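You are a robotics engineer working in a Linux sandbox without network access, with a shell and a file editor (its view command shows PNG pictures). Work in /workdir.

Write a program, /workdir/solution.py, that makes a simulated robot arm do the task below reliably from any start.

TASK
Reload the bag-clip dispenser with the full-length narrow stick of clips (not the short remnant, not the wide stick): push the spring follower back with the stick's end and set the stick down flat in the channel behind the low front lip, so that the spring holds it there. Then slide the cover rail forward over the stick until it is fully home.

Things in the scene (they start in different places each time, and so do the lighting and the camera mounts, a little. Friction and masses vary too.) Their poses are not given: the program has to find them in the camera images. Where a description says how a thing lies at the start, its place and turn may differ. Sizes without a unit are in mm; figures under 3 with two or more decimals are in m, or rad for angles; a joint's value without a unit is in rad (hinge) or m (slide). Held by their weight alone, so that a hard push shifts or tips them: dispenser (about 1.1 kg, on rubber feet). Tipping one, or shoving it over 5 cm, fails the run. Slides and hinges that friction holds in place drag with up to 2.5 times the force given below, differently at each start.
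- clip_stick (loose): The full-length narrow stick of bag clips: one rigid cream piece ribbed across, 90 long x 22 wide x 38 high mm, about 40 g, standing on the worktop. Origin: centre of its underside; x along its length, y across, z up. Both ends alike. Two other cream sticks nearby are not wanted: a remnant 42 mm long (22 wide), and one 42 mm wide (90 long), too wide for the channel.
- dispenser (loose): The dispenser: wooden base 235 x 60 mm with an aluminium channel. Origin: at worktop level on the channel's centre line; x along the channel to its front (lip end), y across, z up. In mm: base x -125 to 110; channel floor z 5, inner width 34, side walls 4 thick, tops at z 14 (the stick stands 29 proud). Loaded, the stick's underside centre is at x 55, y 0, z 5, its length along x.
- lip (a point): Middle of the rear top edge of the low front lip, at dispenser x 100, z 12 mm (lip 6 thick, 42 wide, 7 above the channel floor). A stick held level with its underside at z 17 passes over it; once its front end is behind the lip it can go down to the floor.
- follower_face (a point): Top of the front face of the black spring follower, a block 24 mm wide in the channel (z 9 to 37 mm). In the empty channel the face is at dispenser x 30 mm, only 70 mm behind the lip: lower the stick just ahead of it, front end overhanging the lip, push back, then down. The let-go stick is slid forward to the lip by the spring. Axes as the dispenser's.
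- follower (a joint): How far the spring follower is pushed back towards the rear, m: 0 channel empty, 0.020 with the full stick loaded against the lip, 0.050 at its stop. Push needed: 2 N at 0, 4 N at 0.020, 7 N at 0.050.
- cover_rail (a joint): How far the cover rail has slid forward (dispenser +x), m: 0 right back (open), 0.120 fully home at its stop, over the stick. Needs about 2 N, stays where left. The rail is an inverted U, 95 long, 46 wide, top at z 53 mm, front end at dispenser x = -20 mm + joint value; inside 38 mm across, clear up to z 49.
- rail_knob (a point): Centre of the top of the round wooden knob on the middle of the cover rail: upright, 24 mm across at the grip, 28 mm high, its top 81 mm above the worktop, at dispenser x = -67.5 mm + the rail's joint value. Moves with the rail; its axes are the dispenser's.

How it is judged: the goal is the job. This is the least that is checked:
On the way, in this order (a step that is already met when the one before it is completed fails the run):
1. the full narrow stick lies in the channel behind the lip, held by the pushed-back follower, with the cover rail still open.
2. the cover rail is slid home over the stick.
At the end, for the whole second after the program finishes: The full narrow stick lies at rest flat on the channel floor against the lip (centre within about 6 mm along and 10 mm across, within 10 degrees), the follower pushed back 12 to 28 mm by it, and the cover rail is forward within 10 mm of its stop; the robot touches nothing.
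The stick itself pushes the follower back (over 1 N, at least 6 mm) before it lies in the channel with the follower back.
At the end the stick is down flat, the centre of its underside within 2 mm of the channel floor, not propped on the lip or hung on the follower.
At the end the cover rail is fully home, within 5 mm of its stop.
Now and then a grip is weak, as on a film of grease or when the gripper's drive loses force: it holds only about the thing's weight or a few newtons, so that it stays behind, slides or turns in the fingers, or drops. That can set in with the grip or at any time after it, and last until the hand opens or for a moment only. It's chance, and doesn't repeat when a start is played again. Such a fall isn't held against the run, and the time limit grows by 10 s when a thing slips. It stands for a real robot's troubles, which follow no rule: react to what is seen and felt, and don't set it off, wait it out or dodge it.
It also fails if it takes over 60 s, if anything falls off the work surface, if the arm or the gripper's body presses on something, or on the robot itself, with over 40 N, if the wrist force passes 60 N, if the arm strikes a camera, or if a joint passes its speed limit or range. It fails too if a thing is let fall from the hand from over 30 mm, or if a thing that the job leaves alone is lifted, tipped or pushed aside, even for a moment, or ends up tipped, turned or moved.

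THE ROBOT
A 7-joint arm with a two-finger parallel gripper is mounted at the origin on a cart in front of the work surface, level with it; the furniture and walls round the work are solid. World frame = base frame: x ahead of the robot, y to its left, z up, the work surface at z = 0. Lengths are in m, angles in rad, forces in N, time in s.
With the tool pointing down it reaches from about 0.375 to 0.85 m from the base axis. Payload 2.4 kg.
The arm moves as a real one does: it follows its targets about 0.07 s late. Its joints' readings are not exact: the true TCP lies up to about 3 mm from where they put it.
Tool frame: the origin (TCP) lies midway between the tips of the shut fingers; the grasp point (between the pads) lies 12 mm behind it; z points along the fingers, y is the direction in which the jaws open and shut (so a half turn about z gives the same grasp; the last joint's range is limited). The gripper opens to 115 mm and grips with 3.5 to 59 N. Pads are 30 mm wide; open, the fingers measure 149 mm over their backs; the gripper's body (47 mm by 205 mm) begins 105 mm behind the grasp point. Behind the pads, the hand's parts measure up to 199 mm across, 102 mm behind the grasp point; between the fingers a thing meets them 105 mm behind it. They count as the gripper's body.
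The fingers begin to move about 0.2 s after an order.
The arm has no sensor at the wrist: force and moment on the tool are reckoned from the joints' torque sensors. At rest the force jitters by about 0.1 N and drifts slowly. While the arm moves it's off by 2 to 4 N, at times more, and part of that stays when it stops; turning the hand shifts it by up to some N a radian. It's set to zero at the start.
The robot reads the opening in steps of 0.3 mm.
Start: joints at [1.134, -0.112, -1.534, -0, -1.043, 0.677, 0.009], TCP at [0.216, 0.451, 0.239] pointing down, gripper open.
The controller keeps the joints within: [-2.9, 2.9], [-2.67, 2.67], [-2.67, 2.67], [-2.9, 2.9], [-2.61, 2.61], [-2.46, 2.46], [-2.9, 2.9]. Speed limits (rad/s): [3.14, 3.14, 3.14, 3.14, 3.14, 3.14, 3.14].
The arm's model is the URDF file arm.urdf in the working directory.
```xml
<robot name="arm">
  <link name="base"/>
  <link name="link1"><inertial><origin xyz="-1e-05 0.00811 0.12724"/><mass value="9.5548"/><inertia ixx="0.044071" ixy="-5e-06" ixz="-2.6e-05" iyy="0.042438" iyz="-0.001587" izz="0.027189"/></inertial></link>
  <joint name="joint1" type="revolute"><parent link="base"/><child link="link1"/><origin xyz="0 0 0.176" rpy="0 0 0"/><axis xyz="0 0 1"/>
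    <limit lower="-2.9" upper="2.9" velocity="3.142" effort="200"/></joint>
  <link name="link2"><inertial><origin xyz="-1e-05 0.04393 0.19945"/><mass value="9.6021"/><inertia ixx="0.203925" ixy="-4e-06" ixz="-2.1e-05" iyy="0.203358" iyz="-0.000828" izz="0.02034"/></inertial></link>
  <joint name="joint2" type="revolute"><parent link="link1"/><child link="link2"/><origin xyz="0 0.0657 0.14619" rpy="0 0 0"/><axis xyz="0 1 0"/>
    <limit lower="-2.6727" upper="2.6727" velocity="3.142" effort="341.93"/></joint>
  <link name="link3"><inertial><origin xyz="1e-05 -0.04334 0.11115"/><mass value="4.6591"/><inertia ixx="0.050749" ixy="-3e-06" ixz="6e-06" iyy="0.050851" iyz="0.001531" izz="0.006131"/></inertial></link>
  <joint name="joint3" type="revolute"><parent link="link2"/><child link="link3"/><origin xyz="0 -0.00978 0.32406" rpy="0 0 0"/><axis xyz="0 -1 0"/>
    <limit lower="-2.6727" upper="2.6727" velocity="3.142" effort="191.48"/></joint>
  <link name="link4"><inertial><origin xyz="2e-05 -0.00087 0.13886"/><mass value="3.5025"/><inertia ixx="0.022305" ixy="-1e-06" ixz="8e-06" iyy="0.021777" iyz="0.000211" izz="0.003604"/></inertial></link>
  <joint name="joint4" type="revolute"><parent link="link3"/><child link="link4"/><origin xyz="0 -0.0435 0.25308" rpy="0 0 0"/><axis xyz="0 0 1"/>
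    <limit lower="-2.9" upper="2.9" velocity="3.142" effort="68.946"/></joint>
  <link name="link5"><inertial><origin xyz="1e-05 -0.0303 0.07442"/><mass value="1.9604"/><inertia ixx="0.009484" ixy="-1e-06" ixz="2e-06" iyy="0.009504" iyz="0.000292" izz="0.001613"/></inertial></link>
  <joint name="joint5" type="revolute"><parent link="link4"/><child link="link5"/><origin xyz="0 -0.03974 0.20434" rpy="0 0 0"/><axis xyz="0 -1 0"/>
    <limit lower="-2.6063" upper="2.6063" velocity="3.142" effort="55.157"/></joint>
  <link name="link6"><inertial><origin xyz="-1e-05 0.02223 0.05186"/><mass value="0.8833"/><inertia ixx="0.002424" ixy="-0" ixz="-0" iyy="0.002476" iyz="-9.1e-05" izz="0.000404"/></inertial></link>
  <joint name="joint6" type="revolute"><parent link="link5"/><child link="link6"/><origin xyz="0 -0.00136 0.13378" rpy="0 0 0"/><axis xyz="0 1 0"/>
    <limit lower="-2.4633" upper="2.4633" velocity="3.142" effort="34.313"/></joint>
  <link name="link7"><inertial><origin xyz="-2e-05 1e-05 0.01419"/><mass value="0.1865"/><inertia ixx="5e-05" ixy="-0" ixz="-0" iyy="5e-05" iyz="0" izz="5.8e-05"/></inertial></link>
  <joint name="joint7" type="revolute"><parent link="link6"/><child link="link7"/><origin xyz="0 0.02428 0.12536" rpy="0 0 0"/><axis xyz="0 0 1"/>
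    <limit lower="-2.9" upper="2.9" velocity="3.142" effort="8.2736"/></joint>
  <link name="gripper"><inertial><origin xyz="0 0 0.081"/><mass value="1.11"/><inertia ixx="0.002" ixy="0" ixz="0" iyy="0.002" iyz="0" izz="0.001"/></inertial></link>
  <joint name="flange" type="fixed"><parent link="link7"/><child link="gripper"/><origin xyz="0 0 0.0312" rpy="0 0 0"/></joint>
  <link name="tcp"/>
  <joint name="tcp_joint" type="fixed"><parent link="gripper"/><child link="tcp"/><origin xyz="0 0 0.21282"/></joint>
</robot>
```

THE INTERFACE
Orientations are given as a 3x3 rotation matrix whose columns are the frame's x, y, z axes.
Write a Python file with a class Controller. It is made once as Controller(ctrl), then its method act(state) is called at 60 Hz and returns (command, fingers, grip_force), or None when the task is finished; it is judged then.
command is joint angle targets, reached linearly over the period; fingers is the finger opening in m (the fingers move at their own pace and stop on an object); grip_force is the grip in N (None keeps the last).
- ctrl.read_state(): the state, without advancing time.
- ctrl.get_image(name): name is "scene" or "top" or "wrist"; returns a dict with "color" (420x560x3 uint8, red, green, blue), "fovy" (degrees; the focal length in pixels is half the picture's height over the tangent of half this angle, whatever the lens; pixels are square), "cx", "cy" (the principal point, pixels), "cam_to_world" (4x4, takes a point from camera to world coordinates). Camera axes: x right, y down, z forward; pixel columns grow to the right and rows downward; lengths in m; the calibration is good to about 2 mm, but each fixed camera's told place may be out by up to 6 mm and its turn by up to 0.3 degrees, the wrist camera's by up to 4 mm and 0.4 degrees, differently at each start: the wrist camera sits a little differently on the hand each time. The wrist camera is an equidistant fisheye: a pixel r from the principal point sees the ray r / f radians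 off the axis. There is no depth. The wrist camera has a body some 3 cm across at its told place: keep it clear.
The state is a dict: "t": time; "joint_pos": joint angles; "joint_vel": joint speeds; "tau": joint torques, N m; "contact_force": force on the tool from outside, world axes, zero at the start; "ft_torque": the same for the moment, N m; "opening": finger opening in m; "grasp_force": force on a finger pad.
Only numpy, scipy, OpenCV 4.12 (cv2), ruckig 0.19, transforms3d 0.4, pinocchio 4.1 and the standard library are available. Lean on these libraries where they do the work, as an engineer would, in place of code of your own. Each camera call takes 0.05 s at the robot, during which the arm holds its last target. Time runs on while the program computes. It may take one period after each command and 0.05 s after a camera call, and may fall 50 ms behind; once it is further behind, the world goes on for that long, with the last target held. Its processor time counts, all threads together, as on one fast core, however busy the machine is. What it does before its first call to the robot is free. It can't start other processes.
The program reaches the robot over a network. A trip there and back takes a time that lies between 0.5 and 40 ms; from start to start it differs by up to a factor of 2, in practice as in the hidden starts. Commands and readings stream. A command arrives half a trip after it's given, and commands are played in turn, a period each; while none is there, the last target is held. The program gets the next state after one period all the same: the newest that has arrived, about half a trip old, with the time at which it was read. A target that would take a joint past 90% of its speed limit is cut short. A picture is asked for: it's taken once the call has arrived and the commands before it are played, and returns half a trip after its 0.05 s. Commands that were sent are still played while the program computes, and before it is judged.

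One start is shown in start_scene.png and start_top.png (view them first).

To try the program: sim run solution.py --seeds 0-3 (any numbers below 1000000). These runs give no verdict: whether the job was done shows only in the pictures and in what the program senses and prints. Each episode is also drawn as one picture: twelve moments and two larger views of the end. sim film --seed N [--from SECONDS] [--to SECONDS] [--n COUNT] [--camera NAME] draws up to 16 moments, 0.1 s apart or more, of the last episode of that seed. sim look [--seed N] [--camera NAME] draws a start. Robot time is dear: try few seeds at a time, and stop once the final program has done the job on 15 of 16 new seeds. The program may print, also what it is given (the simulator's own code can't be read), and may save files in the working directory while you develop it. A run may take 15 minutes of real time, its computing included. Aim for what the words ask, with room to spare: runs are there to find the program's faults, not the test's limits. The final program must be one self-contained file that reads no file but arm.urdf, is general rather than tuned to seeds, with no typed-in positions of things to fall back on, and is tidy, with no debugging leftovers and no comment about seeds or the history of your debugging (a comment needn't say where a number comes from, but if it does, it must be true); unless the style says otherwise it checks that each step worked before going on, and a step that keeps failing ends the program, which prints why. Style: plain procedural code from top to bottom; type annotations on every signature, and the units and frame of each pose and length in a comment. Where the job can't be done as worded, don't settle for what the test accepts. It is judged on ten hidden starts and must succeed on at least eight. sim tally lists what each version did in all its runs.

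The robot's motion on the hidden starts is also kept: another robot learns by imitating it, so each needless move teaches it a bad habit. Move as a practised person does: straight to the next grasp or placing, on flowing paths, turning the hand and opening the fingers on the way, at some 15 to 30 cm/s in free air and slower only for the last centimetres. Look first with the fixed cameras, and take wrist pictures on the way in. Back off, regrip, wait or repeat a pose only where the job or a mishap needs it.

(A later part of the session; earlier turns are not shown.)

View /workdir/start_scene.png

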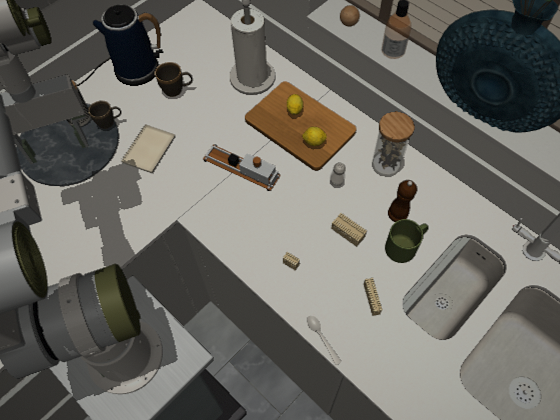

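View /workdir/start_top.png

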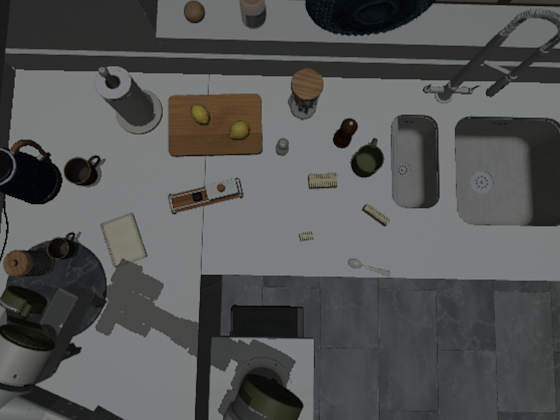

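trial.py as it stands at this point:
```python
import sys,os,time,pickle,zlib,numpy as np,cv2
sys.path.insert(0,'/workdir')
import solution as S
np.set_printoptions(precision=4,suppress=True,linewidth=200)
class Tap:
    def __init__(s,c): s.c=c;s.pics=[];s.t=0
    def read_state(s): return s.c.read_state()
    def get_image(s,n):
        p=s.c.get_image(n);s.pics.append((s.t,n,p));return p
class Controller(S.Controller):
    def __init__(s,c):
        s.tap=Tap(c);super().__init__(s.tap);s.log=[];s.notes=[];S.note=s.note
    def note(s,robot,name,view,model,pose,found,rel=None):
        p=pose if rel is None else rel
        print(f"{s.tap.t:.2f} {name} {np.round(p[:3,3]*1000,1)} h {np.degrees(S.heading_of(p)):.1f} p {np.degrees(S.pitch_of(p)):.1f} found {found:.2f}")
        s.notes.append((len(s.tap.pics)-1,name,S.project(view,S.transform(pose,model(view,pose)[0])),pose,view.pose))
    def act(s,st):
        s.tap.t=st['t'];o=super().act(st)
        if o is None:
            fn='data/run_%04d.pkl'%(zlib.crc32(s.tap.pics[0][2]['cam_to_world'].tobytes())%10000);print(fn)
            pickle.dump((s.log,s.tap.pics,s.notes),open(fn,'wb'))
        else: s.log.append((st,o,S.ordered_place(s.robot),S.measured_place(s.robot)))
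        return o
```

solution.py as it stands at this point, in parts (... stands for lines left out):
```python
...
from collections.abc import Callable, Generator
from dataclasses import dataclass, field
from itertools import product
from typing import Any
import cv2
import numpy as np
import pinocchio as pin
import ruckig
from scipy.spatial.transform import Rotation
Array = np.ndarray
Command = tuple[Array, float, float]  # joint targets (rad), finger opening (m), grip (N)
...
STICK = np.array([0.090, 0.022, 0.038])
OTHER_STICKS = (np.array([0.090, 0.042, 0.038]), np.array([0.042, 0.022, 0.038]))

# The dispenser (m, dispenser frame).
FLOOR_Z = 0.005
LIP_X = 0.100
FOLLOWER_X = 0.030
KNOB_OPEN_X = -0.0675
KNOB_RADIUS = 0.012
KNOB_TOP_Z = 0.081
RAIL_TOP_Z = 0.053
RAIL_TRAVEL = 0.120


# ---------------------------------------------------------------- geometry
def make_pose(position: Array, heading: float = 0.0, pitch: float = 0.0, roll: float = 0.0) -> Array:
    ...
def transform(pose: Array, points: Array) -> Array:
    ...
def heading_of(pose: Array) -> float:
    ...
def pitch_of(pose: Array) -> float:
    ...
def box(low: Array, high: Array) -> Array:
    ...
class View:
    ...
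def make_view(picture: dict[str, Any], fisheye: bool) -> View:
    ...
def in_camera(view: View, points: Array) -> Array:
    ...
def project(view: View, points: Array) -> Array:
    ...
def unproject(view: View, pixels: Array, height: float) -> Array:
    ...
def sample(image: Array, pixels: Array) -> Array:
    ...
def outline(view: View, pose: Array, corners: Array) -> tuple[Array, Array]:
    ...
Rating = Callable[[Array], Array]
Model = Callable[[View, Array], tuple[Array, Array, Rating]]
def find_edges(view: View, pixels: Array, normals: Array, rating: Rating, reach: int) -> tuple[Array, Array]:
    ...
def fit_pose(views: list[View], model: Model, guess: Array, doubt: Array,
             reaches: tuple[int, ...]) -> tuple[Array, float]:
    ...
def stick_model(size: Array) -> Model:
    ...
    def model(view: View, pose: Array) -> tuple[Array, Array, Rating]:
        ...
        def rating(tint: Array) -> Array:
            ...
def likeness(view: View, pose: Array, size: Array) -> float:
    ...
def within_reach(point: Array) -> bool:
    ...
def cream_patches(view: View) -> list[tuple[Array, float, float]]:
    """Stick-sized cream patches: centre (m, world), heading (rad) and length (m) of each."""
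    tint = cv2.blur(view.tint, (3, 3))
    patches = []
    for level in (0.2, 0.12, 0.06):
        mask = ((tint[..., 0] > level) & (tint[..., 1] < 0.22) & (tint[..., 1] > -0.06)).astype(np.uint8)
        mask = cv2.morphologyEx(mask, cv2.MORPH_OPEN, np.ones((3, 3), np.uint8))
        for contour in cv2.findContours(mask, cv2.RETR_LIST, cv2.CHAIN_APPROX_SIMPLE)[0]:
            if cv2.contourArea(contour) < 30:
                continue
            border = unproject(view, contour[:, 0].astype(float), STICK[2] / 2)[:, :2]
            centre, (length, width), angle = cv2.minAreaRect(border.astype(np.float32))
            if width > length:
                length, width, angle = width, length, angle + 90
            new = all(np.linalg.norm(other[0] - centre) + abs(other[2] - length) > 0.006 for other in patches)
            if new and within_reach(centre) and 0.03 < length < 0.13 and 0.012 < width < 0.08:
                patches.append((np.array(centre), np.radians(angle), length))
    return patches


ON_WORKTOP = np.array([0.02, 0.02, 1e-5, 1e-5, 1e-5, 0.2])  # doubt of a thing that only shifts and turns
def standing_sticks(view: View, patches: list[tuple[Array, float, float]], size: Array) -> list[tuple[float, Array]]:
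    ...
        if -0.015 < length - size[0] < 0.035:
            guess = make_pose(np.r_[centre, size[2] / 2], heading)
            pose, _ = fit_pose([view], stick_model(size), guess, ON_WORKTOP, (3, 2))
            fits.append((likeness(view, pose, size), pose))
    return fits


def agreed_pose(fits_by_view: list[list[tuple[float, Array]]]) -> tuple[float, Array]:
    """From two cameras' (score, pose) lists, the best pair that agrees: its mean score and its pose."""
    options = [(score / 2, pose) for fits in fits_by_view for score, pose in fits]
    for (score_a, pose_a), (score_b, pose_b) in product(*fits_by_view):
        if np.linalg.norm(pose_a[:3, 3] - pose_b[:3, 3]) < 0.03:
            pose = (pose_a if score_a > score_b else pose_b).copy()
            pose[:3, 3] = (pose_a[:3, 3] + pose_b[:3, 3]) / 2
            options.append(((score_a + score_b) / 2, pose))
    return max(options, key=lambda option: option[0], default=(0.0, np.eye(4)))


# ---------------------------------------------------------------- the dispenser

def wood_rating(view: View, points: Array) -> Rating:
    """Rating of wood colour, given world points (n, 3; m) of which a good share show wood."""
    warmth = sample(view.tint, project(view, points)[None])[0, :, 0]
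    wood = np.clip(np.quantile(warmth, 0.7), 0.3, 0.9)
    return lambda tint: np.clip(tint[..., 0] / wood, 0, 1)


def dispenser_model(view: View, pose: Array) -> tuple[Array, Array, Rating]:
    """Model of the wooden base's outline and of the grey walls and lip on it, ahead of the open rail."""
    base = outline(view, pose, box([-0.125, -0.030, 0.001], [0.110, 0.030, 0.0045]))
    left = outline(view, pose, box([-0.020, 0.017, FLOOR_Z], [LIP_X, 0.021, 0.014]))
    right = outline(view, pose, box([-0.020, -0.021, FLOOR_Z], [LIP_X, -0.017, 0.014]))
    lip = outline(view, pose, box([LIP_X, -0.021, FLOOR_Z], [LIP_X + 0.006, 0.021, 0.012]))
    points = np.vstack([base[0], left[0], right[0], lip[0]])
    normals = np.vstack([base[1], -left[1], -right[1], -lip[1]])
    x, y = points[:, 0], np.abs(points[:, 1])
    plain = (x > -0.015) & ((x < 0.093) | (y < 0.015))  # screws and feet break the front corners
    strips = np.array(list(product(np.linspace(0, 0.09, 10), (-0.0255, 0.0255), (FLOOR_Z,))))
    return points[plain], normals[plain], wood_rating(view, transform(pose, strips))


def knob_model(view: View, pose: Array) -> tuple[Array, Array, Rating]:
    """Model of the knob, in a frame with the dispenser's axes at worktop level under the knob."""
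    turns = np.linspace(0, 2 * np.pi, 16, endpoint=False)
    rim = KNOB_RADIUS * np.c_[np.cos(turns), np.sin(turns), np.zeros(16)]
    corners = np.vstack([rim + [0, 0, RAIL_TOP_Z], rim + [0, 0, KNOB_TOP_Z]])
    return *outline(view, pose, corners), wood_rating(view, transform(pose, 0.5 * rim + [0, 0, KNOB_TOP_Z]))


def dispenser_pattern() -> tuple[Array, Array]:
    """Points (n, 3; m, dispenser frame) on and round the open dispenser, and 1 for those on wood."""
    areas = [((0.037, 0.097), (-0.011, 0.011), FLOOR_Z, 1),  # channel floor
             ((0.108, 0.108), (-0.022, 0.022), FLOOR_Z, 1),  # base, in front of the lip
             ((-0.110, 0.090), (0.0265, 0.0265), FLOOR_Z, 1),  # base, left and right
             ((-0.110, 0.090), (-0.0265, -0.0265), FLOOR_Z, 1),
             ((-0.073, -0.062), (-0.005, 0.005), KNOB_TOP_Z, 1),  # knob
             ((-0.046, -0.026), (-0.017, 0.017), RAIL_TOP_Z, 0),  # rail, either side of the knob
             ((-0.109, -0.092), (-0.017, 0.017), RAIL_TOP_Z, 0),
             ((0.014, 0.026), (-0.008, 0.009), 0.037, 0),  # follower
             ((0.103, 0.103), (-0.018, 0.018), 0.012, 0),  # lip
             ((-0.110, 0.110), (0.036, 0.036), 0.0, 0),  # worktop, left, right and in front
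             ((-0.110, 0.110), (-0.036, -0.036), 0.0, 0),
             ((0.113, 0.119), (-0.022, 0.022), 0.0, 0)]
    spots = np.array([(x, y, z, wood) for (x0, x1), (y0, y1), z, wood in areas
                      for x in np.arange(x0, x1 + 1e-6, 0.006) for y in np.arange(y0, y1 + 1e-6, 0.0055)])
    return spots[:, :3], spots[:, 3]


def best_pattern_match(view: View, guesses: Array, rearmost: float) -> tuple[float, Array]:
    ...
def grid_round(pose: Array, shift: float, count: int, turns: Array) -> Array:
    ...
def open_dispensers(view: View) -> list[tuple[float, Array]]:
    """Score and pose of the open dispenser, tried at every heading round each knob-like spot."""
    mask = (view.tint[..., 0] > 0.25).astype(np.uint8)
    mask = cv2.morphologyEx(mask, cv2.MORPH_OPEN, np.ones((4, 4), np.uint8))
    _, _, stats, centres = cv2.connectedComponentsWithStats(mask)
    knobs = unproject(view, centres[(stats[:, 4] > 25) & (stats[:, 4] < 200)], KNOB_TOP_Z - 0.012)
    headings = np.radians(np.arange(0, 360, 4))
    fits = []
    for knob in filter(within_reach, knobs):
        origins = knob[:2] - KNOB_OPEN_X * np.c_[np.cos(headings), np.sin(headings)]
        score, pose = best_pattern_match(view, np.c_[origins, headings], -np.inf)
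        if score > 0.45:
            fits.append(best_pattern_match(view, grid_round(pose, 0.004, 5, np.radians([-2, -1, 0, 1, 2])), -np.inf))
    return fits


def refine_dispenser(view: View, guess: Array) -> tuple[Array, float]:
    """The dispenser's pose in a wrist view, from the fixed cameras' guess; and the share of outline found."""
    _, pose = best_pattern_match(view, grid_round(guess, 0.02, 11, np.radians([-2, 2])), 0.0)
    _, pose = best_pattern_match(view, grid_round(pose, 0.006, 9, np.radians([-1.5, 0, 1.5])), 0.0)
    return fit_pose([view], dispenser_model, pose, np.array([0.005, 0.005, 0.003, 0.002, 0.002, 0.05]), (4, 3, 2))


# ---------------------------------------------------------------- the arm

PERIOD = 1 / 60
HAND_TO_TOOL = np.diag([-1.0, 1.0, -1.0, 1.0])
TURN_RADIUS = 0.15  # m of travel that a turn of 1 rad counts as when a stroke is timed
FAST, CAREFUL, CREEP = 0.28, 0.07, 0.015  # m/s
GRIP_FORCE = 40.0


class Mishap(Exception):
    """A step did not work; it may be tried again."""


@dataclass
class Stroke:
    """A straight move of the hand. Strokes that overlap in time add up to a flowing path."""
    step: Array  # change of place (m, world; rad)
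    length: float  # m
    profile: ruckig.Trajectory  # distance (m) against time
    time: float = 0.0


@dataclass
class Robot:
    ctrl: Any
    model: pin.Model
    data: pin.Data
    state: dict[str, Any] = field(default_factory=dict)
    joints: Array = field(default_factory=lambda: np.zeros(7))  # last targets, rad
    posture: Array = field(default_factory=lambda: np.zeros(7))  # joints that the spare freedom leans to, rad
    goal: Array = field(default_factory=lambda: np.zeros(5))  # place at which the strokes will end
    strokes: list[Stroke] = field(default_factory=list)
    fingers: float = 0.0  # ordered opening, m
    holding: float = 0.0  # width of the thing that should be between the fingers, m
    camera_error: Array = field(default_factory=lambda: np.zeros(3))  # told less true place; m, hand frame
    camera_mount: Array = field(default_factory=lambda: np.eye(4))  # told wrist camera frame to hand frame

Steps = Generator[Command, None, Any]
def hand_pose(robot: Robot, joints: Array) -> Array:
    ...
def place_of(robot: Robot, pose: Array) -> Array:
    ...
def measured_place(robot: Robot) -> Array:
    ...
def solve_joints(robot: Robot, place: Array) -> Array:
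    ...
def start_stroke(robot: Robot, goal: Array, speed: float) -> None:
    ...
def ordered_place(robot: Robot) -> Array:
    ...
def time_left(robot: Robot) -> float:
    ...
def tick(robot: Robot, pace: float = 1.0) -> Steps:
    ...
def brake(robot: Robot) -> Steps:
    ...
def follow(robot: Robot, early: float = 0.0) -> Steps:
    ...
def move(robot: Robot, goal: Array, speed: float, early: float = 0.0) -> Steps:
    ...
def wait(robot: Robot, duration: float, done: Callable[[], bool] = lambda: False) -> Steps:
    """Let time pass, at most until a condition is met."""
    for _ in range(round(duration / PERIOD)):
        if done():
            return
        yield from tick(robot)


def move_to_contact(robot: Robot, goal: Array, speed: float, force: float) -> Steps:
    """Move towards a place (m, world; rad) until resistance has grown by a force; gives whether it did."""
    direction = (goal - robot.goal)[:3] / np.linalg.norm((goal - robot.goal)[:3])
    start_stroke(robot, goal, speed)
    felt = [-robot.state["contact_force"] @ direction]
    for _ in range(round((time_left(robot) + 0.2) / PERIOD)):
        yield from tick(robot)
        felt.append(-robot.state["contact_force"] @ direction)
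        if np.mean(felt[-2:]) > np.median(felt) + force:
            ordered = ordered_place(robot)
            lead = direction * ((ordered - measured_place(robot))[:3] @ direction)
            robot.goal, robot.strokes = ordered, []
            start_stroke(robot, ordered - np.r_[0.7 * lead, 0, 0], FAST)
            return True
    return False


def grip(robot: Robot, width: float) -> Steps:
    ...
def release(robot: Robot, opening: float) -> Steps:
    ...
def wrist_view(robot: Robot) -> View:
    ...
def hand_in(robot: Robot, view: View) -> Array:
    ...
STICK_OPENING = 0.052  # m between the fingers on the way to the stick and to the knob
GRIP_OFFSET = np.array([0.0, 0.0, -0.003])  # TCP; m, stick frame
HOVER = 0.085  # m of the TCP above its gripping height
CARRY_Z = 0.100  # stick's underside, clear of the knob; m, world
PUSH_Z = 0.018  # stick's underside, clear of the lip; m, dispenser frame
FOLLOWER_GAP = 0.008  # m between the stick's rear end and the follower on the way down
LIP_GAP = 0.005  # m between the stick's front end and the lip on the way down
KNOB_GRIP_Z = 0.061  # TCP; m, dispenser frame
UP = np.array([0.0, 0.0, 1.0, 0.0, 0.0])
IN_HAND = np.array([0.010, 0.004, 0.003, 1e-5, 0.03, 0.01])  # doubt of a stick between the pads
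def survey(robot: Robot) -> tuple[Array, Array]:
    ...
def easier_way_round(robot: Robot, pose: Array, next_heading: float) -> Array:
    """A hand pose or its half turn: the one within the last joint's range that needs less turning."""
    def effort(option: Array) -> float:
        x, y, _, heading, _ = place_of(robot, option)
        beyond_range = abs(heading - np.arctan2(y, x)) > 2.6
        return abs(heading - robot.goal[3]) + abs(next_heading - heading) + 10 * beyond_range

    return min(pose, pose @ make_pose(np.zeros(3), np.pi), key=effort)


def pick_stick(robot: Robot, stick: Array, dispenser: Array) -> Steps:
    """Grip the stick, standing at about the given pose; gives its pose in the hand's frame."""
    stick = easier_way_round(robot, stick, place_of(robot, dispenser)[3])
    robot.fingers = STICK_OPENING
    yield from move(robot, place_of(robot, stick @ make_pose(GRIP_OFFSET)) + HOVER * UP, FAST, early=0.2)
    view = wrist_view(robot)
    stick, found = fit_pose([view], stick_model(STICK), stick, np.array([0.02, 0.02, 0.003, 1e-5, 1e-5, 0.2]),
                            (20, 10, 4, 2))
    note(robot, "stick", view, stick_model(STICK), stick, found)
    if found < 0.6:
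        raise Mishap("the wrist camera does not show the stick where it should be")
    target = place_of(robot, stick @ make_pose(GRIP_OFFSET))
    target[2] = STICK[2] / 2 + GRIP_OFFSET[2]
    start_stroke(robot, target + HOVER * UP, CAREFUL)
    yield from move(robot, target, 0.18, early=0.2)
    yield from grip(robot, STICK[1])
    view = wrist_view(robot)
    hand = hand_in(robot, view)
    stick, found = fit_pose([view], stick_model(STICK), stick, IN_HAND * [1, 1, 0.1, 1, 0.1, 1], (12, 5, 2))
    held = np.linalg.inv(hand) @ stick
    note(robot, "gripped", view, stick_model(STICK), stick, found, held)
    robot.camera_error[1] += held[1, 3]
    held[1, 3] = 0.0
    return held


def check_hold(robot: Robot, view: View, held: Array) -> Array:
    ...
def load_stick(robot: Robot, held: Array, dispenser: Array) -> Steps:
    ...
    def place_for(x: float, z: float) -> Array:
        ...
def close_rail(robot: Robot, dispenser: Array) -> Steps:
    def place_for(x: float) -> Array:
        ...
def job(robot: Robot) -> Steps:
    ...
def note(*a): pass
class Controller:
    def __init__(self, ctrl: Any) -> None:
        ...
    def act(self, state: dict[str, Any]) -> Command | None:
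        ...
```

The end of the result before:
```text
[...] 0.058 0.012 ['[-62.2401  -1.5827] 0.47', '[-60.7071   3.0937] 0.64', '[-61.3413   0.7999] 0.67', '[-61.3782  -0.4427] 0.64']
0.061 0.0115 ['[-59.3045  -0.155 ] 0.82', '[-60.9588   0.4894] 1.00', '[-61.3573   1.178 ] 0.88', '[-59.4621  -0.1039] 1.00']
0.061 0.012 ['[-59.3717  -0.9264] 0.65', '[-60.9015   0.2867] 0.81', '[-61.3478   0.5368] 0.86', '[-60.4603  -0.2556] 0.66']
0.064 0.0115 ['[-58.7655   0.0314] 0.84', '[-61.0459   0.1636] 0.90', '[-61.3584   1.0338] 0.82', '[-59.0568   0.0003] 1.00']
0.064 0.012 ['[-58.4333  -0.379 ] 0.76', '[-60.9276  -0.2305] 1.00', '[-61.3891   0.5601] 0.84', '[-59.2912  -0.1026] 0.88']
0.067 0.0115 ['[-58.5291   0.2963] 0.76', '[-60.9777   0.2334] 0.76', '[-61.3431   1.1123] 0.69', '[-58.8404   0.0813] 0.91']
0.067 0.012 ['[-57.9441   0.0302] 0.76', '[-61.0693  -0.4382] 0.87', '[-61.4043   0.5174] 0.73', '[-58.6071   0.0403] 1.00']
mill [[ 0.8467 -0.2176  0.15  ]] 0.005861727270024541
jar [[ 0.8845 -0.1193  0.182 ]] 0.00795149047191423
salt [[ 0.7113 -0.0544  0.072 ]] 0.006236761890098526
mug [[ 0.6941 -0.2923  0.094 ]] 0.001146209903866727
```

```bash
cd /workdir; python - <<'E'
s=open('p1.py').read()
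def rep(a,b):
    global s
    assert s.count(a)==1,a
    s=s.replace(a,b)
rep("for level in (0.2, 0.12, 0.06):","for level in (0.2, 0.12, 0.07, 0.04):")
a=s.index("def agreed_pose");b=s.index("# ---------------------------------------------------------------- the dispenser")
s=s[:a]+'''def agreed_pose(fits_by_view: list[list[tuple[float, Array]]], least: float) -> Array | None:
    """From two cameras' (score, pose) lists, the pose best backed by scores above the least, if any."""
    options = [(score - least, pose) for fits in fits_by_view for score, pose in fits if score > least]
    for (score_a, pose_a), (score_b, pose_b) in product(*fits_by_view):
        if min(score_a, score_b) > least and np.linalg.norm(pose_a[:3, 3] - pose_b[:3, 3]) < 0.03:
            pose = (pose_a if score_a > score_b else pose_b).copy()
            pose[:3, 3] = (pose_a[:3, 3] + pose_b[:3, 3]) / 2
            options.append((score_a + score_b - 2 * least, pose))
    return max(options, key=lambda option: option[0], default=(0.0, None))[1]


'''+s[b:]
a=s.index("def dispenser_model");b=s.index("def dispenser_pattern")
s=s[:a]+'''def dispenser_model(rearmost: float) -> Model:
    """Model of the wooden base and the grey walls and lip on it, ahead of x = rearmost (m, dispenser frame)."""
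    base = box([-0.125, -0.030, 0.001], [0.110, 0.030, 0.0045])
    left = box([-0.020, 0.017, FLOOR_Z], [LIP_X, 0.021, 0.014])
    lip = box([LIP_X, -0.021, FLOOR_Z], [LIP_X + 0.006, 0.021, 0.012])
    strips = np.array(list(product(np.linspace(0.06, 0.09, 10), (-0.0255, 0.0255), (FLOOR_Z,))))

    def model(view: View, pose: Array) -> tuple[Array, Array, Rating]:
        points, normals = [], []
        for corners, sign, half_width in ((base, 1, 0.027), (left, -1, 0), (left * [1, -1, 1], -1, 0), (lip, -1, 0.017)):
            spots, outward = outline(view, pose, corners)
            plain = (spots[:, 0] < 0.093) | (np.abs(spots[:, 1]) < half_width)  # screws and feet break the corners
            points.append(spots[plain & (spots[:, 0] > rearmost)])
            normals.append(sign * outward[plain & (spots[:, 0] > rearmost)])
        return np.vstack(points), np.vstack(normals), wood_rating(view, transform(pose, strips))

    return model


def knob_model(view: View, pose: Array) -> tuple[Array, Array, Rating]:
    """Model of the knob's head, in a frame with the dispenser's axes at worktop level under the knob."""
    turns = np.linspace(0, 2 * np.pi, 16, endpoint=False)
    rim = KNOB_WIDTH / 2 * np.c_[np.cos(turns), np.sin(turns), np.zeros(16)]
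    corners = np.vstack([rim + [0, 0, KNOB_TOP_Z - 0.018], rim + [0, 0, KNOB_TOP_Z]])
    return *outline(view, pose, corners), wood_rating(view, transform(pose, 0.5 * rim + [0, 0, KNOB_TOP_Z]))


'''+s[b:]
rep("KNOB_RADIUS = 0.012","KNOB_WIDTH = 0.0235")
rep("grid_round(pose, 0.004, 5, np.radians([-2, -1, 0, 1, 2]))","grid_round(pose, 0.008, 7, np.radians([-2, 0, 2]))")
s=s[:s.index("def refine_dispenser")]+'''def fit_shifted(view: View, model: Model, guess: Array, doubt: Array, shifts: Array) -> tuple[Array, float]:
    """The best of the fits from a guess shifted along its own x by each of some lengths (m); see fit_pose."""
    return max((fit_pose([view], model, guess @ make_pose([shift, 0, 0]), doubt, (5, 2)) for shift in shifts),
               key=lambda fit: fit[1])
'''
open('p1.py','w').write(s)

s=open('p2.py').read()
rep('''    camera_error: Array = field(default_factory=lambda: np.zeros(3))  # told less true place; m, hand frame
    camera_mount: Array = field(default_factory=lambda: np.eye(4))  # told wrist camera frame to hand frame
''','''    camera_fix: Array = field(default_factory=lambda: np.eye(4))  # true wrist camera frame to the told one
    camera_mount: Array = field(default_factory=lambda: np.eye(4))  # true wrist camera frame to the hand's
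''')
s=s[:s.index("def move_to_contact")]+'''def ease_off(robot: Robot) -> None:
    """End the strokes and take back the targets' lead over the hand, so that it stops pressing."""
    robot.goal, robot.strokes = ordered_place(robot), []
    start_stroke(robot, np.r_[measured_place(robot)[:3], robot.goal[3:]], FAST)


def lower_to_contact(robot: Robot, height: float, speed: float) -> Steps:
    """Lower the hand until it is held up, at most to a TCP height (m, world)."""
    free = robot.state["contact_force"][2]
    start_stroke(robot, np.r_[robot.goal[:2], height, robot.goal[3:]], speed)
    yield from wait(robot, time_left(robot) + 0.2, lambda: robot.state["contact_force"][2] > free + TOUCH_FORCE)
    ease_off(robot)


def release(robot: Robot, opening: float) -> Steps:
    """Open the fingers to a width (m) and wait until they are clear of the thing."""
    clear = min(robot.state["opening"] + 0.008, opening - 0.002)
    robot.holding, robot.fingers = 0.0, opening
    yield from wait(robot, 1.5, lambda: robot.state["opening"] > clear)


def grip(robot: Robot, width: float) -> Steps:
    """Close the fingers on a thing of the given width (m) as the hand comes to rest."""
    robot.fingers = 0.0
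    yield from wait(robot, 1.5, lambda: robot.state["grasp_force"] > 1 and robot.state["opening"] < width + 0.004)
    yield from wait(robot, 0.15, lambda: robot.state["grasp_force"] > 0.8 * GRIP_FORCE)
    yield from follow(robot)
    if abs(robot.state["opening"] - width) > 0.004:
        raise Mishap(f"the fingers closed to {robot.state['opening'] * 1000:.0f} mm, not {width * 1000:.0f} mm")
    robot.holding = width


def wrist_view(robot: Robot) -> View:
    """Take a wrist picture; its camera pose is corrected by what is known of the camera's error."""
    view = make_view(robot.ctrl.get_image("wrist"), fisheye=True)
    view.pose = view.pose @ robot.camera_fix
    return view
'''
rep("FAST, CAREFUL, CREEP = 0.28, 0.07, 0.015  # m/s\nGRIP_FORCE = 40.0\n","FAST, NEAR, CAREFUL, GENTLE = 0.28, 0.16, 0.07, 0.03  # m/s\nGRIP_FORCE = 40.0\nTOUCH_FORCE = 7.0  # above the force reading's error in motion\n")
open('p2.py','w').write(s)
E
cat > p3.py <<'E'


# ---------------------------------------------------------------- the job's steps

OPENING = 0.052  # m between the fingers on the way to the stick and to the knob
GRIP_OFFSET = np.array([-0.002, 0.0, -0.003])  # TCP; m, stick frame
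HOVER = 0.085  # m of the TCP above its gripping height
CARRY_Z = 0.100  # stick's underside, clear of the knob; m, dispenser frame
PUSH_START_Z, PUSH_END_Z = 0.029, 0.017  # stick's underside, below the follower's top and above the lip; likewise
FOLLOWER_GAP = 0.007  # m between the stick's rear end and the follower before the push
LIP_GAP = 0.004  # m between the stick's front end and the lip after it
KNOB_GRIP_Z = 0.062  # TCP; m, dispenser frame
RAIL_PRESS = 6.0  # N down on the knob, so that the rail slides and not the dispenser
GIVE = 0.0008  # m/s by which the hand yields to each N across the rail
UP = np.array([0.0, 0.0, 1.0, 0.0, 0.0])


@dataclass
class Scene:
    dispenser: Array  # pose
    stick: Array  # pose when last seen outside the hand
    clear_spot: Array  # the stick's pose at the start
    other_sticks: list[Array]  # poses
    held: Array = field(default_factory=lambda: np.eye(4))  # stick frame to hand frame
    knob_x: float = KNOB_OPEN_X  # m, dispenser frame


def survey(robot: Robot) -> Scene:
    """Find the dispenser and the sticks with the fixed cameras."""
    views = [make_view(robot.ctrl.get_image(name), fisheye=False) for name in ("top", "scene")]
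    dispenser = agreed_pose([open_dispensers(view) for view in views], 0.5)
    patches = [cream_patches(view) for view in views]
    stick, *others = (agreed_pose([standing_sticks(view, seen, size) for view, seen in zip(views, patches)], 0.66)
                      for size in (STICK, *OTHER_STICKS))
    if dispenser is None or stick is None:
        raise Mishap("the fixed cameras do not show both the open dispenser and the full narrow stick")
    return Scene(dispenser, stick, stick, [pose for pose in others if pose is not None])


def track_dispenser(scene: Scene, view: View, rearmost: float, shifts: Array) -> None:
    """Update the dispenser's pose from its part ahead of x = rearmost; it may have slid by the shifts (m)."""
    pose, found = fit_shifted(view, dispenser_model(rearmost), scene.dispenser,
                              np.array([0.004, 0.003, 0.001, 1e-5, 1e-5, 0.01]), shifts)
    note(None, "dispenser", view, dispenser_model(rearmost), pose, found)
    if found < 0.3:
        raise Mishap("the wrist camera does not show the dispenser where it should be")
    scene.dispenser = pose


def sight_dispenser(scene: Scene, view: View) -> None:
    """Update the dispenser's pose from a wrist view of its front half; it may be 2 cm out."""
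    _, pose = best_pattern_match(view, grid_round(scene.dispenser, 0.024, 13, np.radians([-2, 2])), 0.0)
    _, scene.dispenser = best_pattern_match(view, grid_round(pose, 0.006, 7, np.radians([-1.5, 0, 1.5])), 0.0)
    track_dispenser(scene, view, 0.03, np.array([-0.008, 0.0, 0.008]))


def over_channel(robot: Robot, scene: Scene, x: float, z: float, held: Array) -> Array:
    """The place that puts a frame (given in the hand's) level on the channel's centre line at x, z (m)."""
    frame = scene.dispenser @ make_pose([x, 0, 0])
    frame[2, 3] = z
    return place_of(robot, frame @ np.linalg.inv(held))


def easier_way_round(robot: Robot, pose: Array, next_heading: float) -> Array:
    """A hand pose or its half turn: the one within the last joint's range that needs less turning."""
    def effort(option: Array) -> float:
        x, y, _, heading, _ = place_of(robot, option)
        beyond_range = abs(heading - np.arctan2(y, x)) > 2.6
        return abs(heading - robot.goal[3]) + abs(next_heading - heading) + 10 * beyond_range

    return min(pose, pose @ make_pose(np.zeros(3), np.pi), key=effort)


def stick_in_hand(view: View, hand: Array, guess: Array) -> tuple[Array, float]:
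    """The gripped stick's pose in the hand's frame, from a wrist view and a guess; and the share found."""
    stick, found = fit_pose([view], stick_model(STICK), hand @ guess,
                            np.array([0.010, 0.004, 0.004, 1e-5, 0.06, 0.005]), (16, 8, 4, 2))
    note(None, "held", view, stick_model(STICK), stick, found, np.linalg.inv(hand) @ stick)
    return np.linalg.inv(hand) @ stick, found


def pick_stick(robot: Robot, scene: Scene) -> Steps:
    """Grip the upright stick across its middle, and use it to check the wrist camera's place."""
    stick = easier_way_round(robot, scene.stick, place_of(robot, scene.dispenser)[3])
    robot.fingers = OPENING
    rough = place_of(robot, stick @ make_pose(GRIP_OFFSET))
    yield from move(robot, rough + HOVER * UP, FAST, early=0.2)
    view = wrist_view(robot)
    stick, found = fit_pose([view], stick_model(STICK), stick, np.array([0.02, 0.02, 0.003, 1e-5, 1e-5, 0.2]),
                            (20, 10, 4, 2))
    note(robot, "stick", view, stick_model(STICK), stick, found)
    if found < 0.6:
        raise Mishap("the wrist camera does not show the stick where it should be")
    stick[2, 3] = scene.stick[2, 3]
    target = place_of(robot, stick @ make_pose(GRIP_OFFSET))
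    start_stroke(robot, target + HOVER * UP, CAREFUL)
    yield from move(robot, target, NEAR, early=0.25)
    yield from grip(robot, STICK[1])

    view, hand = wrist_view(robot), hand_pose(robot, robot.state["joint_pos"])
    expected = np.linalg.inv(hand) @ stick
    seen, found = stick_in_hand(view, hand, expected)
    if found < 0.6:
        raise Mishap("the stick does not sit between the fingers as it should")
    error = np.array([0.0, seen[1, 3], seen[2, 3] - expected[2, 3]])  # of the camera's place; m, hand frame
    robot.camera_mount = make_pose(-error) @ np.linalg.inv(hand) @ view.pose
    robot.camera_fix = robot.camera_fix @ np.linalg.inv(view.pose) @ hand @ robot.camera_mount
    scene.stick, scene.held = stick, make_pose(seen[:3, 3] - error)


def check_hold(robot: Robot, scene: Scene, view: View) -> bool:
    """Whether the stick has moved in the fingers; a small slip is allowed for, a large one is a mishap."""
    seen, found = stick_in_hand(view, view.pose @ np.linalg.inv(robot.camera_mount), scene.held)
    if found < 0.6 or abs(pitch_of(seen)) > 0.2 or np.linalg.norm(seen[:3, 3] + GRIP_OFFSET) > 0.014:
        raise Mishap("the stick has slipped in the fingers")
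    slip = np.linalg.inv(scene.held) @ seen
    if abs(slip[0, 3]) < 0.0015 and abs(slip[2, 3]) < 0.003 and abs(pitch_of(slip)) < 0.04:
        return False
    scene.held = make_pose(seen[:3, 3] * [1, 0, 1], 0, pitch_of(seen))
    return True


def stick_place(robot: Robot, scene: Scene, x: float, z: float) -> Array:
    """The place that puts the held stick's underside centre at x, z (m, dispenser frame)."""
    return over_channel(robot, scene, x, z + STICK[2] / 2, scene.held)


def in_channel(scene: Scene) -> bool:
    """Whether the stick, when last seen, lay along the channel between the rail and the front end."""
    stick = np.linalg.inv(scene.dispenser) @ scene.stick
    return bool(0.04 < stick[0, 3] < 0.11 and abs(stick[1, 3]) < 0.012 and abs(stick[0, 0]) > 0.95)


def is_loaded(scene: Scene) -> bool:
    """Whether the stick, when last seen, lay flat on the channel floor against the lip."""
    stick = np.linalg.inv(scene.dispenser) @ scene.stick
    return bool(in_channel(scene) and abs(stick[0, 3] + STICK[0] / 2 - LIP_X) < 0.003 and stick[2, 2] > 0.95
                and abs(pitch_of(stick)) < 0.05 and stick[2, 3] < FLOOR_Z + STICK[2] / 2 + 0.004)


def carry_stick(robot: Robot, scene: Scene) -> Steps:
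    """Bring the stick to just ahead of the follower, its front end overhanging the lip."""
    entry_x = FOLLOWER_X + FOLLOWER_GAP + STICK[0] / 2
    if not in_channel(scene):
        yield from move(robot, robot.goal + CARRY_Z * UP, FAST, early=0.4)
        yield from move(robot, stick_place(robot, scene, entry_x - 0.04, CARRY_Z), FAST, early=0.2)
        view = wrist_view(robot)
        try:
            check_hold(robot, scene, view)
            sight_dispenser(scene, view)
        except Mishap:
            spot = easier_way_round(robot, scene.clear_spot, robot.goal[3])
            yield from move(robot, place_of(robot, spot) + CARRY_Z * UP, FAST, early=0.2)
            raise
        start_stroke(robot, stick_place(robot, scene, entry_x, CARRY_Z), FAST)
    yield from move(robot, stick_place(robot, scene, entry_x, PUSH_START_Z), NEAR, early=0.25)


def seat_stick(robot: Robot, scene: Scene) -> Steps:
    """Push the follower back with the stick, set the stick on the channel floor and let go.

    The push is slow and slants downwards: the dispenser slides under little more than the spring's force.
    """
    pushed_x = LIP_X - LIP_GAP - STICK[0] / 2
    slips = 0
    for _ in range(5):
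        yield from move(robot, stick_place(robot, scene, pushed_x, PUSH_END_Z), GENTLE)
        view = wrist_view(robot)
        track_dispenser(scene, view, 0.065, np.array([-0.012, -0.006, 0.0]))
        slips += check_hold(robot, scene, view)
        if slips > 1:
            raise Mishap("the stick keeps slipping in the fingers")
        stick = np.linalg.inv(scene.dispenser) @ view.pose @ np.linalg.inv(robot.camera_mount) @ scene.held
        print("gap", LIP_X - stick[0, 3] - STICK[0] / 2)
        if LIP_X - stick[0, 3] - STICK[0] / 2 < LIP_GAP / 2:
            continue
        start_stroke(robot, stick_place(robot, scene, pushed_x, PUSH_END_Z), GENTLE)
        floor = stick_place(robot, scene, pushed_x, FLOOR_Z)[2]
        yield from lower_to_contact(robot, floor - 0.005, GENTLE)
        print("floor", measured_place(robot)[2] - floor)
        if measured_place(robot)[2] < floor + 0.0035:
            break
    else:
        raise Mishap("the stick does not go down behind the lip")
    yield from release(robot, OPENING)
    view = wrist_view(robot)
    track_dispenser(scene, view, 0.065, np.array([0.0]))
    scene.stick, found = fit_pose([view], stick_model(STICK), view.pose @ np.linalg.inv(robot.camera_mount) @ scene.held,
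                                  np.array([0.010, 0.004, 0.004, 1e-5, 0.06, 0.05]), (16, 8, 4, 2))
    note(None, "seated", view, stick_model(STICK), scene.stick, found, np.linalg.inv(scene.dispenser) @ scene.stick)
    if found < 0.6 or not is_loaded(scene):
        raise Mishap("the stick does not lie flat against the lip")


def let_go(robot: Robot) -> Steps:
    """After a mishap: set down what is still in the fingers, and open them."""
    yield from brake(robot)
    if robot.holding:
        robot.holding = 0.0
        yield from lower_to_contact(robot, 0.014, CAREFUL)
    yield from release(robot, max(OPENING, min(robot.state["opening"] + 0.02, 0.112)))


def find_stick(robot: Robot, scene: Scene) -> Steps:
    """Find the stick, however it has come to lie, in two wrist views from above."""
    yield from move(robot, np.r_[robot.goal[:2], 0.15, robot.goal[3], 0], FAST)
    views = [wrist_view(robot)]
    note(None, "look", views[0], stick_model(STICK), scene.stick, 0)
    raise Mishap("todo")


def find_knob(robot: Robot, scene: Scene, view: View, shifts: Array) -> None:
    """Update where the knob is along the dispenser; it may have moved by the shifts (m)."""
    knob, found = fit_shifted(view, knob_model, scene.dispenser @ make_pose([scene.knob_x, 0, 0]),
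                              np.array([0.01, 0.002, 1e-5, 1e-5, 1e-5, 1e-5]), shifts)
    note(None, "knob", view, knob_model, knob, found, np.linalg.inv(scene.dispenser) @ knob)
    if found < 0.4:
        raise Mishap("the wrist camera does not show the knob where it should be")
    scene.knob_x = (np.linalg.inv(scene.dispenser) @ knob)[0, 3]


def slide_knob(robot: Robot, scene: Scene, distance: float) -> Steps:
    """Move the gripped knob forward by a distance (m), bearing down on it and yielding sideways."""
    forward, side, up = scene.dispenser[:3, :3].T
    start, rest = measured_place(robot)[:3], robot.state["contact_force"].copy()
    ahead = np.r_[forward, 0, 0]
    start_stroke(robot, robot.goal + ahead * max(distance - 0.012, 0) - 0.0015 * UP, 0.12)
    last_stretch = False
    while (travel := (measured_place(robot)[:3] - start) @ forward) < distance and time_left(robot) > 0:
        if not last_stretch and time_left(robot) < 0.3:
            start_stroke(robot, robot.goal + ahead * 0.024, GENTLE)
            last_stretch = True
        force = robot.state["contact_force"] - rest
        if -force @ forward > 14:
            break
        robot.goal[:3] += PERIOD * GIVE * (side * (force @ side) + up * (force @ up - RAIL_PRESS))
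        try:
            yield from tick(robot)
        finally:
            pass
    scene.knob_x += travel
    ease_off(robot)


def close_rail(robot: Robot, scene: Scene) -> Steps:
    """Grip the knob, slide the rail to its stop and let go."""
    home_x = KNOB_OPEN_X + RAIL_TRAVEL
    robot.fingers = OPENING
    if robot.goal[2] < KNOB_GRIP_Z - 0.005:
        yield from move(robot, robot.goal + (KNOB_GRIP_Z + 0.005 - robot.goal[2]) * UP, FAST, early=0.35)
    yield from move(robot, over_channel(robot, scene, scene.knob_x + 0.004, KNOB_GRIP_Z, np.eye(4)), FAST, early=0.1)
    view = wrist_view(robot)
    track_dispenser(scene, view, scene.knob_x + 0.06, np.array([0.0]))
    find_knob(robot, scene, view, np.arange(-0.005, 0.021, 0.005))
    start_stroke(robot, over_channel(robot, scene, scene.knob_x, KNOB_GRIP_Z, np.eye(4)), CAREFUL)
    yield from grip(robot, KNOB_WIDTH)
    yield from slide_knob(robot, scene, home_x - scene.knob_x + 0.001)
    yield from release(robot, OPENING)
    view = wrist_view(robot)
    track_dispenser(scene, view, 0.102, np.array([0.0, 0.006, 0.012]))
    find_knob(robot, scene, view, np.arange(-0.02, 0.006, 0.005))
    yield from move(robot, robot.goal + 0.04 * UP, FAST)


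def job(robot: Robot) -> Steps:
    robot.joints = robot.posture = np.array(robot.state["joint_pos"])
    robot.goal, robot.fingers = measured_place(robot), robot.state["opening"]
    try:
        scene = survey(robot)
        yield from pick_stick(robot, scene)
        yield from carry_stick(robot, scene)
        yield from seat_stick(robot, scene)
        yield from close_rail(robot, scene)
    except Mishap as mishap:
        print("Mishap", mishap)
        try:
            yield from let_go(robot)
            yield from find_stick(robot, scene)
        except Mishap: pass


def note(*a): pass


class Controller:
    def __init__(self, ctrl: Any) -> None:
        cv2.setNumThreads(1)
        model = pin.buildModelFromUrdf("arm.urdf")
        self.robot = Robot(ctrl, model, model.createData())
        self.steps = job(self.robot)

    def act(self, state: dict[str, Any]) -> Command | None:
        self.robot.state = state
        return next(self.steps, None)
E
cat p1.py p2.py p3.py > solution.py; sim run trial.py --seeds 0,6,15,25
```

```text
seed 0: ran (15.37 s, 0.07 s of it while the program computed)
  peaks (forces smoothed over 0.04 s; joint_speed as a share of its limit): {'wrist_N': 22.16, 'joint_speed': 0.21}
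  printed:
    2.98 stick [ 571.  -113.8   15.4] h 38.2 p -0.0 found 0.95
    4.28 held [ 2.  -0.3  1.8] h 0.3 p -0.9 found 0.89
    6.10 held [2.4 0.1 3.9] h 0.4 p -0.9 found 0.86
    6.10 dispenser [498.1  73.5   0.2] h 67.9 p -0.0 found 0.76
    8.28 dispenser [498.4  73.4   0.7] h 67.7 p -0.0 found 0.99
    8.28 held [2.4 0.1 4.5] h 0.3 p -1.6 found 0.88
    gap 0.004291959679001388
    floor 0.00013208874913119353
    9.41 dispenser [498.6  73.5   1.4] h 67.7 p -0.0 found 0.99
    9.41 seated [54.4 -0.3 24.8] h -0.4 p -0.1 found 0.94
    10.72 dispenser [499.   73.6   2.2] h 67.5 p -0.0 found 0.85
    10.72 knob [-58.8   0.   -0. ] h 0.0 p 0.0 found 1.00
    13.28 dispenser [500.7  77.5   2.3] h 67.5 p -0.0 found 1.00
    13.28 knob [51.9  2.5 -0. ] h 0.0 p 0.0 found 1.00
    data/run_7842.pkl
seed 6: ran (15.52 s, 0.07 s of it while the program computed)
  peaks (forces smoothed over 0.04 s; joint_speed as a share of its limit): {'wrist_N': 18.5, 'joint_speed': 0.32}
  printed:
    2.86 stick [568.5 -79.6  17.3] h 112.1 p -0.0 found 0.96
    4.15 held [ 2.9 -0.5  3.7] h 0.3 p -0.6 found 0.90
    6.17 held [2.9 0.1 3.7] h 0.4 p -1.1 found 0.88
    6.17 dispenser [475.2 152.8   0.2] h 84.1 p -0.0 found 0.77
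    8.35 dispenser [475.2 152.9   0.7] h 83.9 p 0.0 found 0.96
    8.35 held [3.2 0.1 4.6] h 0.4 p -1.3 found 0.94
    gap 0.004253699307147453
    floor 0.00010113009155277713
    9.43 dispenser [475.4 152.9   1.4] h 84.0 p 0.0 found 0.91
    9.43 seated [54.7 -0.5 25.5] h -0.2 p -0.2 found 0.94
    10.75 dispenser [476.1 153.    1.9] h 84.0 p -0.0 found 0.86
    10.75 knob [-62.2   0.2  -0. ] h 0.0 p 0.0 found 1.00
    13.43 dispenser [476.6 158.1   1.9] h 83.9 p -0.0 found 1.00
    13.43 knob [51.8  1.8 -0. ] h 0.0 p 0.0 found 1.00
    data/run_9862.pkl
seed 15: ran (16.47 s, 0.09 s of it while the program computed)
  peaks (forces smoothed over 0.04 s; joint_speed as a share of its limit): {'wrist_N': 17.66, 'joint_speed': 0.21}
  printed:
    3.15 stick [ 594.1 -146.1   15. ] h 44.3 p -0.0 found 0.61
    4.46 held [3.3 4.7 3.3] h -0.0 p -0.2 found 0.95
    7.00 held [3.8 0.1 5.9] h -0.0 p -1.2 found 0.92
    7.00 dispenser [443.3 228.7  -0.2] h 68.2 p 0.0 found 0.70
    9.20 dispenser [444.1 228.2   0.5] h 68.3 p 0.0 found 1.00
    9.20 held [4.  0.1 5.5] h 0.1 p -0.1 found 0.91
    gap 0.003928618156679359
    floor 6.332619802022418e-05
    10.30 dispenser [444.9 228.5   1.1] h 68.5 p 0.0 found 0.99
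    10.30 seated [54.6  0.2 26. ] h 0.0 p -0.9 found 0.90
    11.64 dispenser [445.3 226.7   1.9] h 68.7 p -0.0 found 0.84
    11.64 knob [-64.1  -0.   -0. ] h 0.0 p 0.0 found 1.00
    14.37 dispenser [446.9 230.9   2. ] h 68.6 p -0.0 found 1.00
    14.37 knob [52.3  2.8 -0. ] h 0.0 p 0.0 found 1.00
    data/run_3315.pkl
seed 25: ran (16.62 s, 0.07 s of it while the program computed)
  peaks (forces smoothed over 0.04 s; joint_speed as a share of its limit): {'wrist_N': 17.61, 'joint_speed': 0.23}
  printed:
    3.50 stick [ 601.2 -267.2   14.8] h 70.0 p -0.0 found 0.96
    4.80 held [2.6 3.7 1.6] h 0.0 p -0.3 found 0.95
    7.30 held [ 3.  -0.   4.1] h 0.1 p -0.5 found 0.94
    7.30 dispenser [515.9 111.7  -0. ] h 83.8 p -0.0 found 0.88
    9.48 dispenser [515.9 111.5   0.7] h 83.7 p -0.0 found 1.00
    9.48 held [ 3.1 -0.   5.4] h 0.1 p -1.0 found 0.97
    gap 0.0037556670730779992
    floor -8.142387655497851e-05
    10.57 dispenser [516.1 111.6   1.4] h 83.7 p -0.0 found 0.97
    10.57 seated [54.4 -0.2 24.8] h -0.9 p -1.3 found 0.86
    11.90 dispenser [516.5 112.3   1.8] h 83.6 p -0.0 found 0.88
    11.90 knob [-63.1  -0.   -0. ] h 0.0 p 0.0 found 1.00
    14.54 dispenser [517.  116.6   1.9] h 83.6 p -0.0 found 1.00
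    14.54 knob [51.7  1.8 -0. ] h 0.0 p 0.0 found 1.00
    data/run_3832.pkl
seed 0 drawn, picture: /workdir/pics/film_8_0.png
seed 6 drawn, picture: /workdir/pics/film_8_6.png
seed 15 drawn, picture: /workdir/pics/film_8_15.png
seed 25 drawn, picture: /workdir/pics/film_8_25.png
4 run
```

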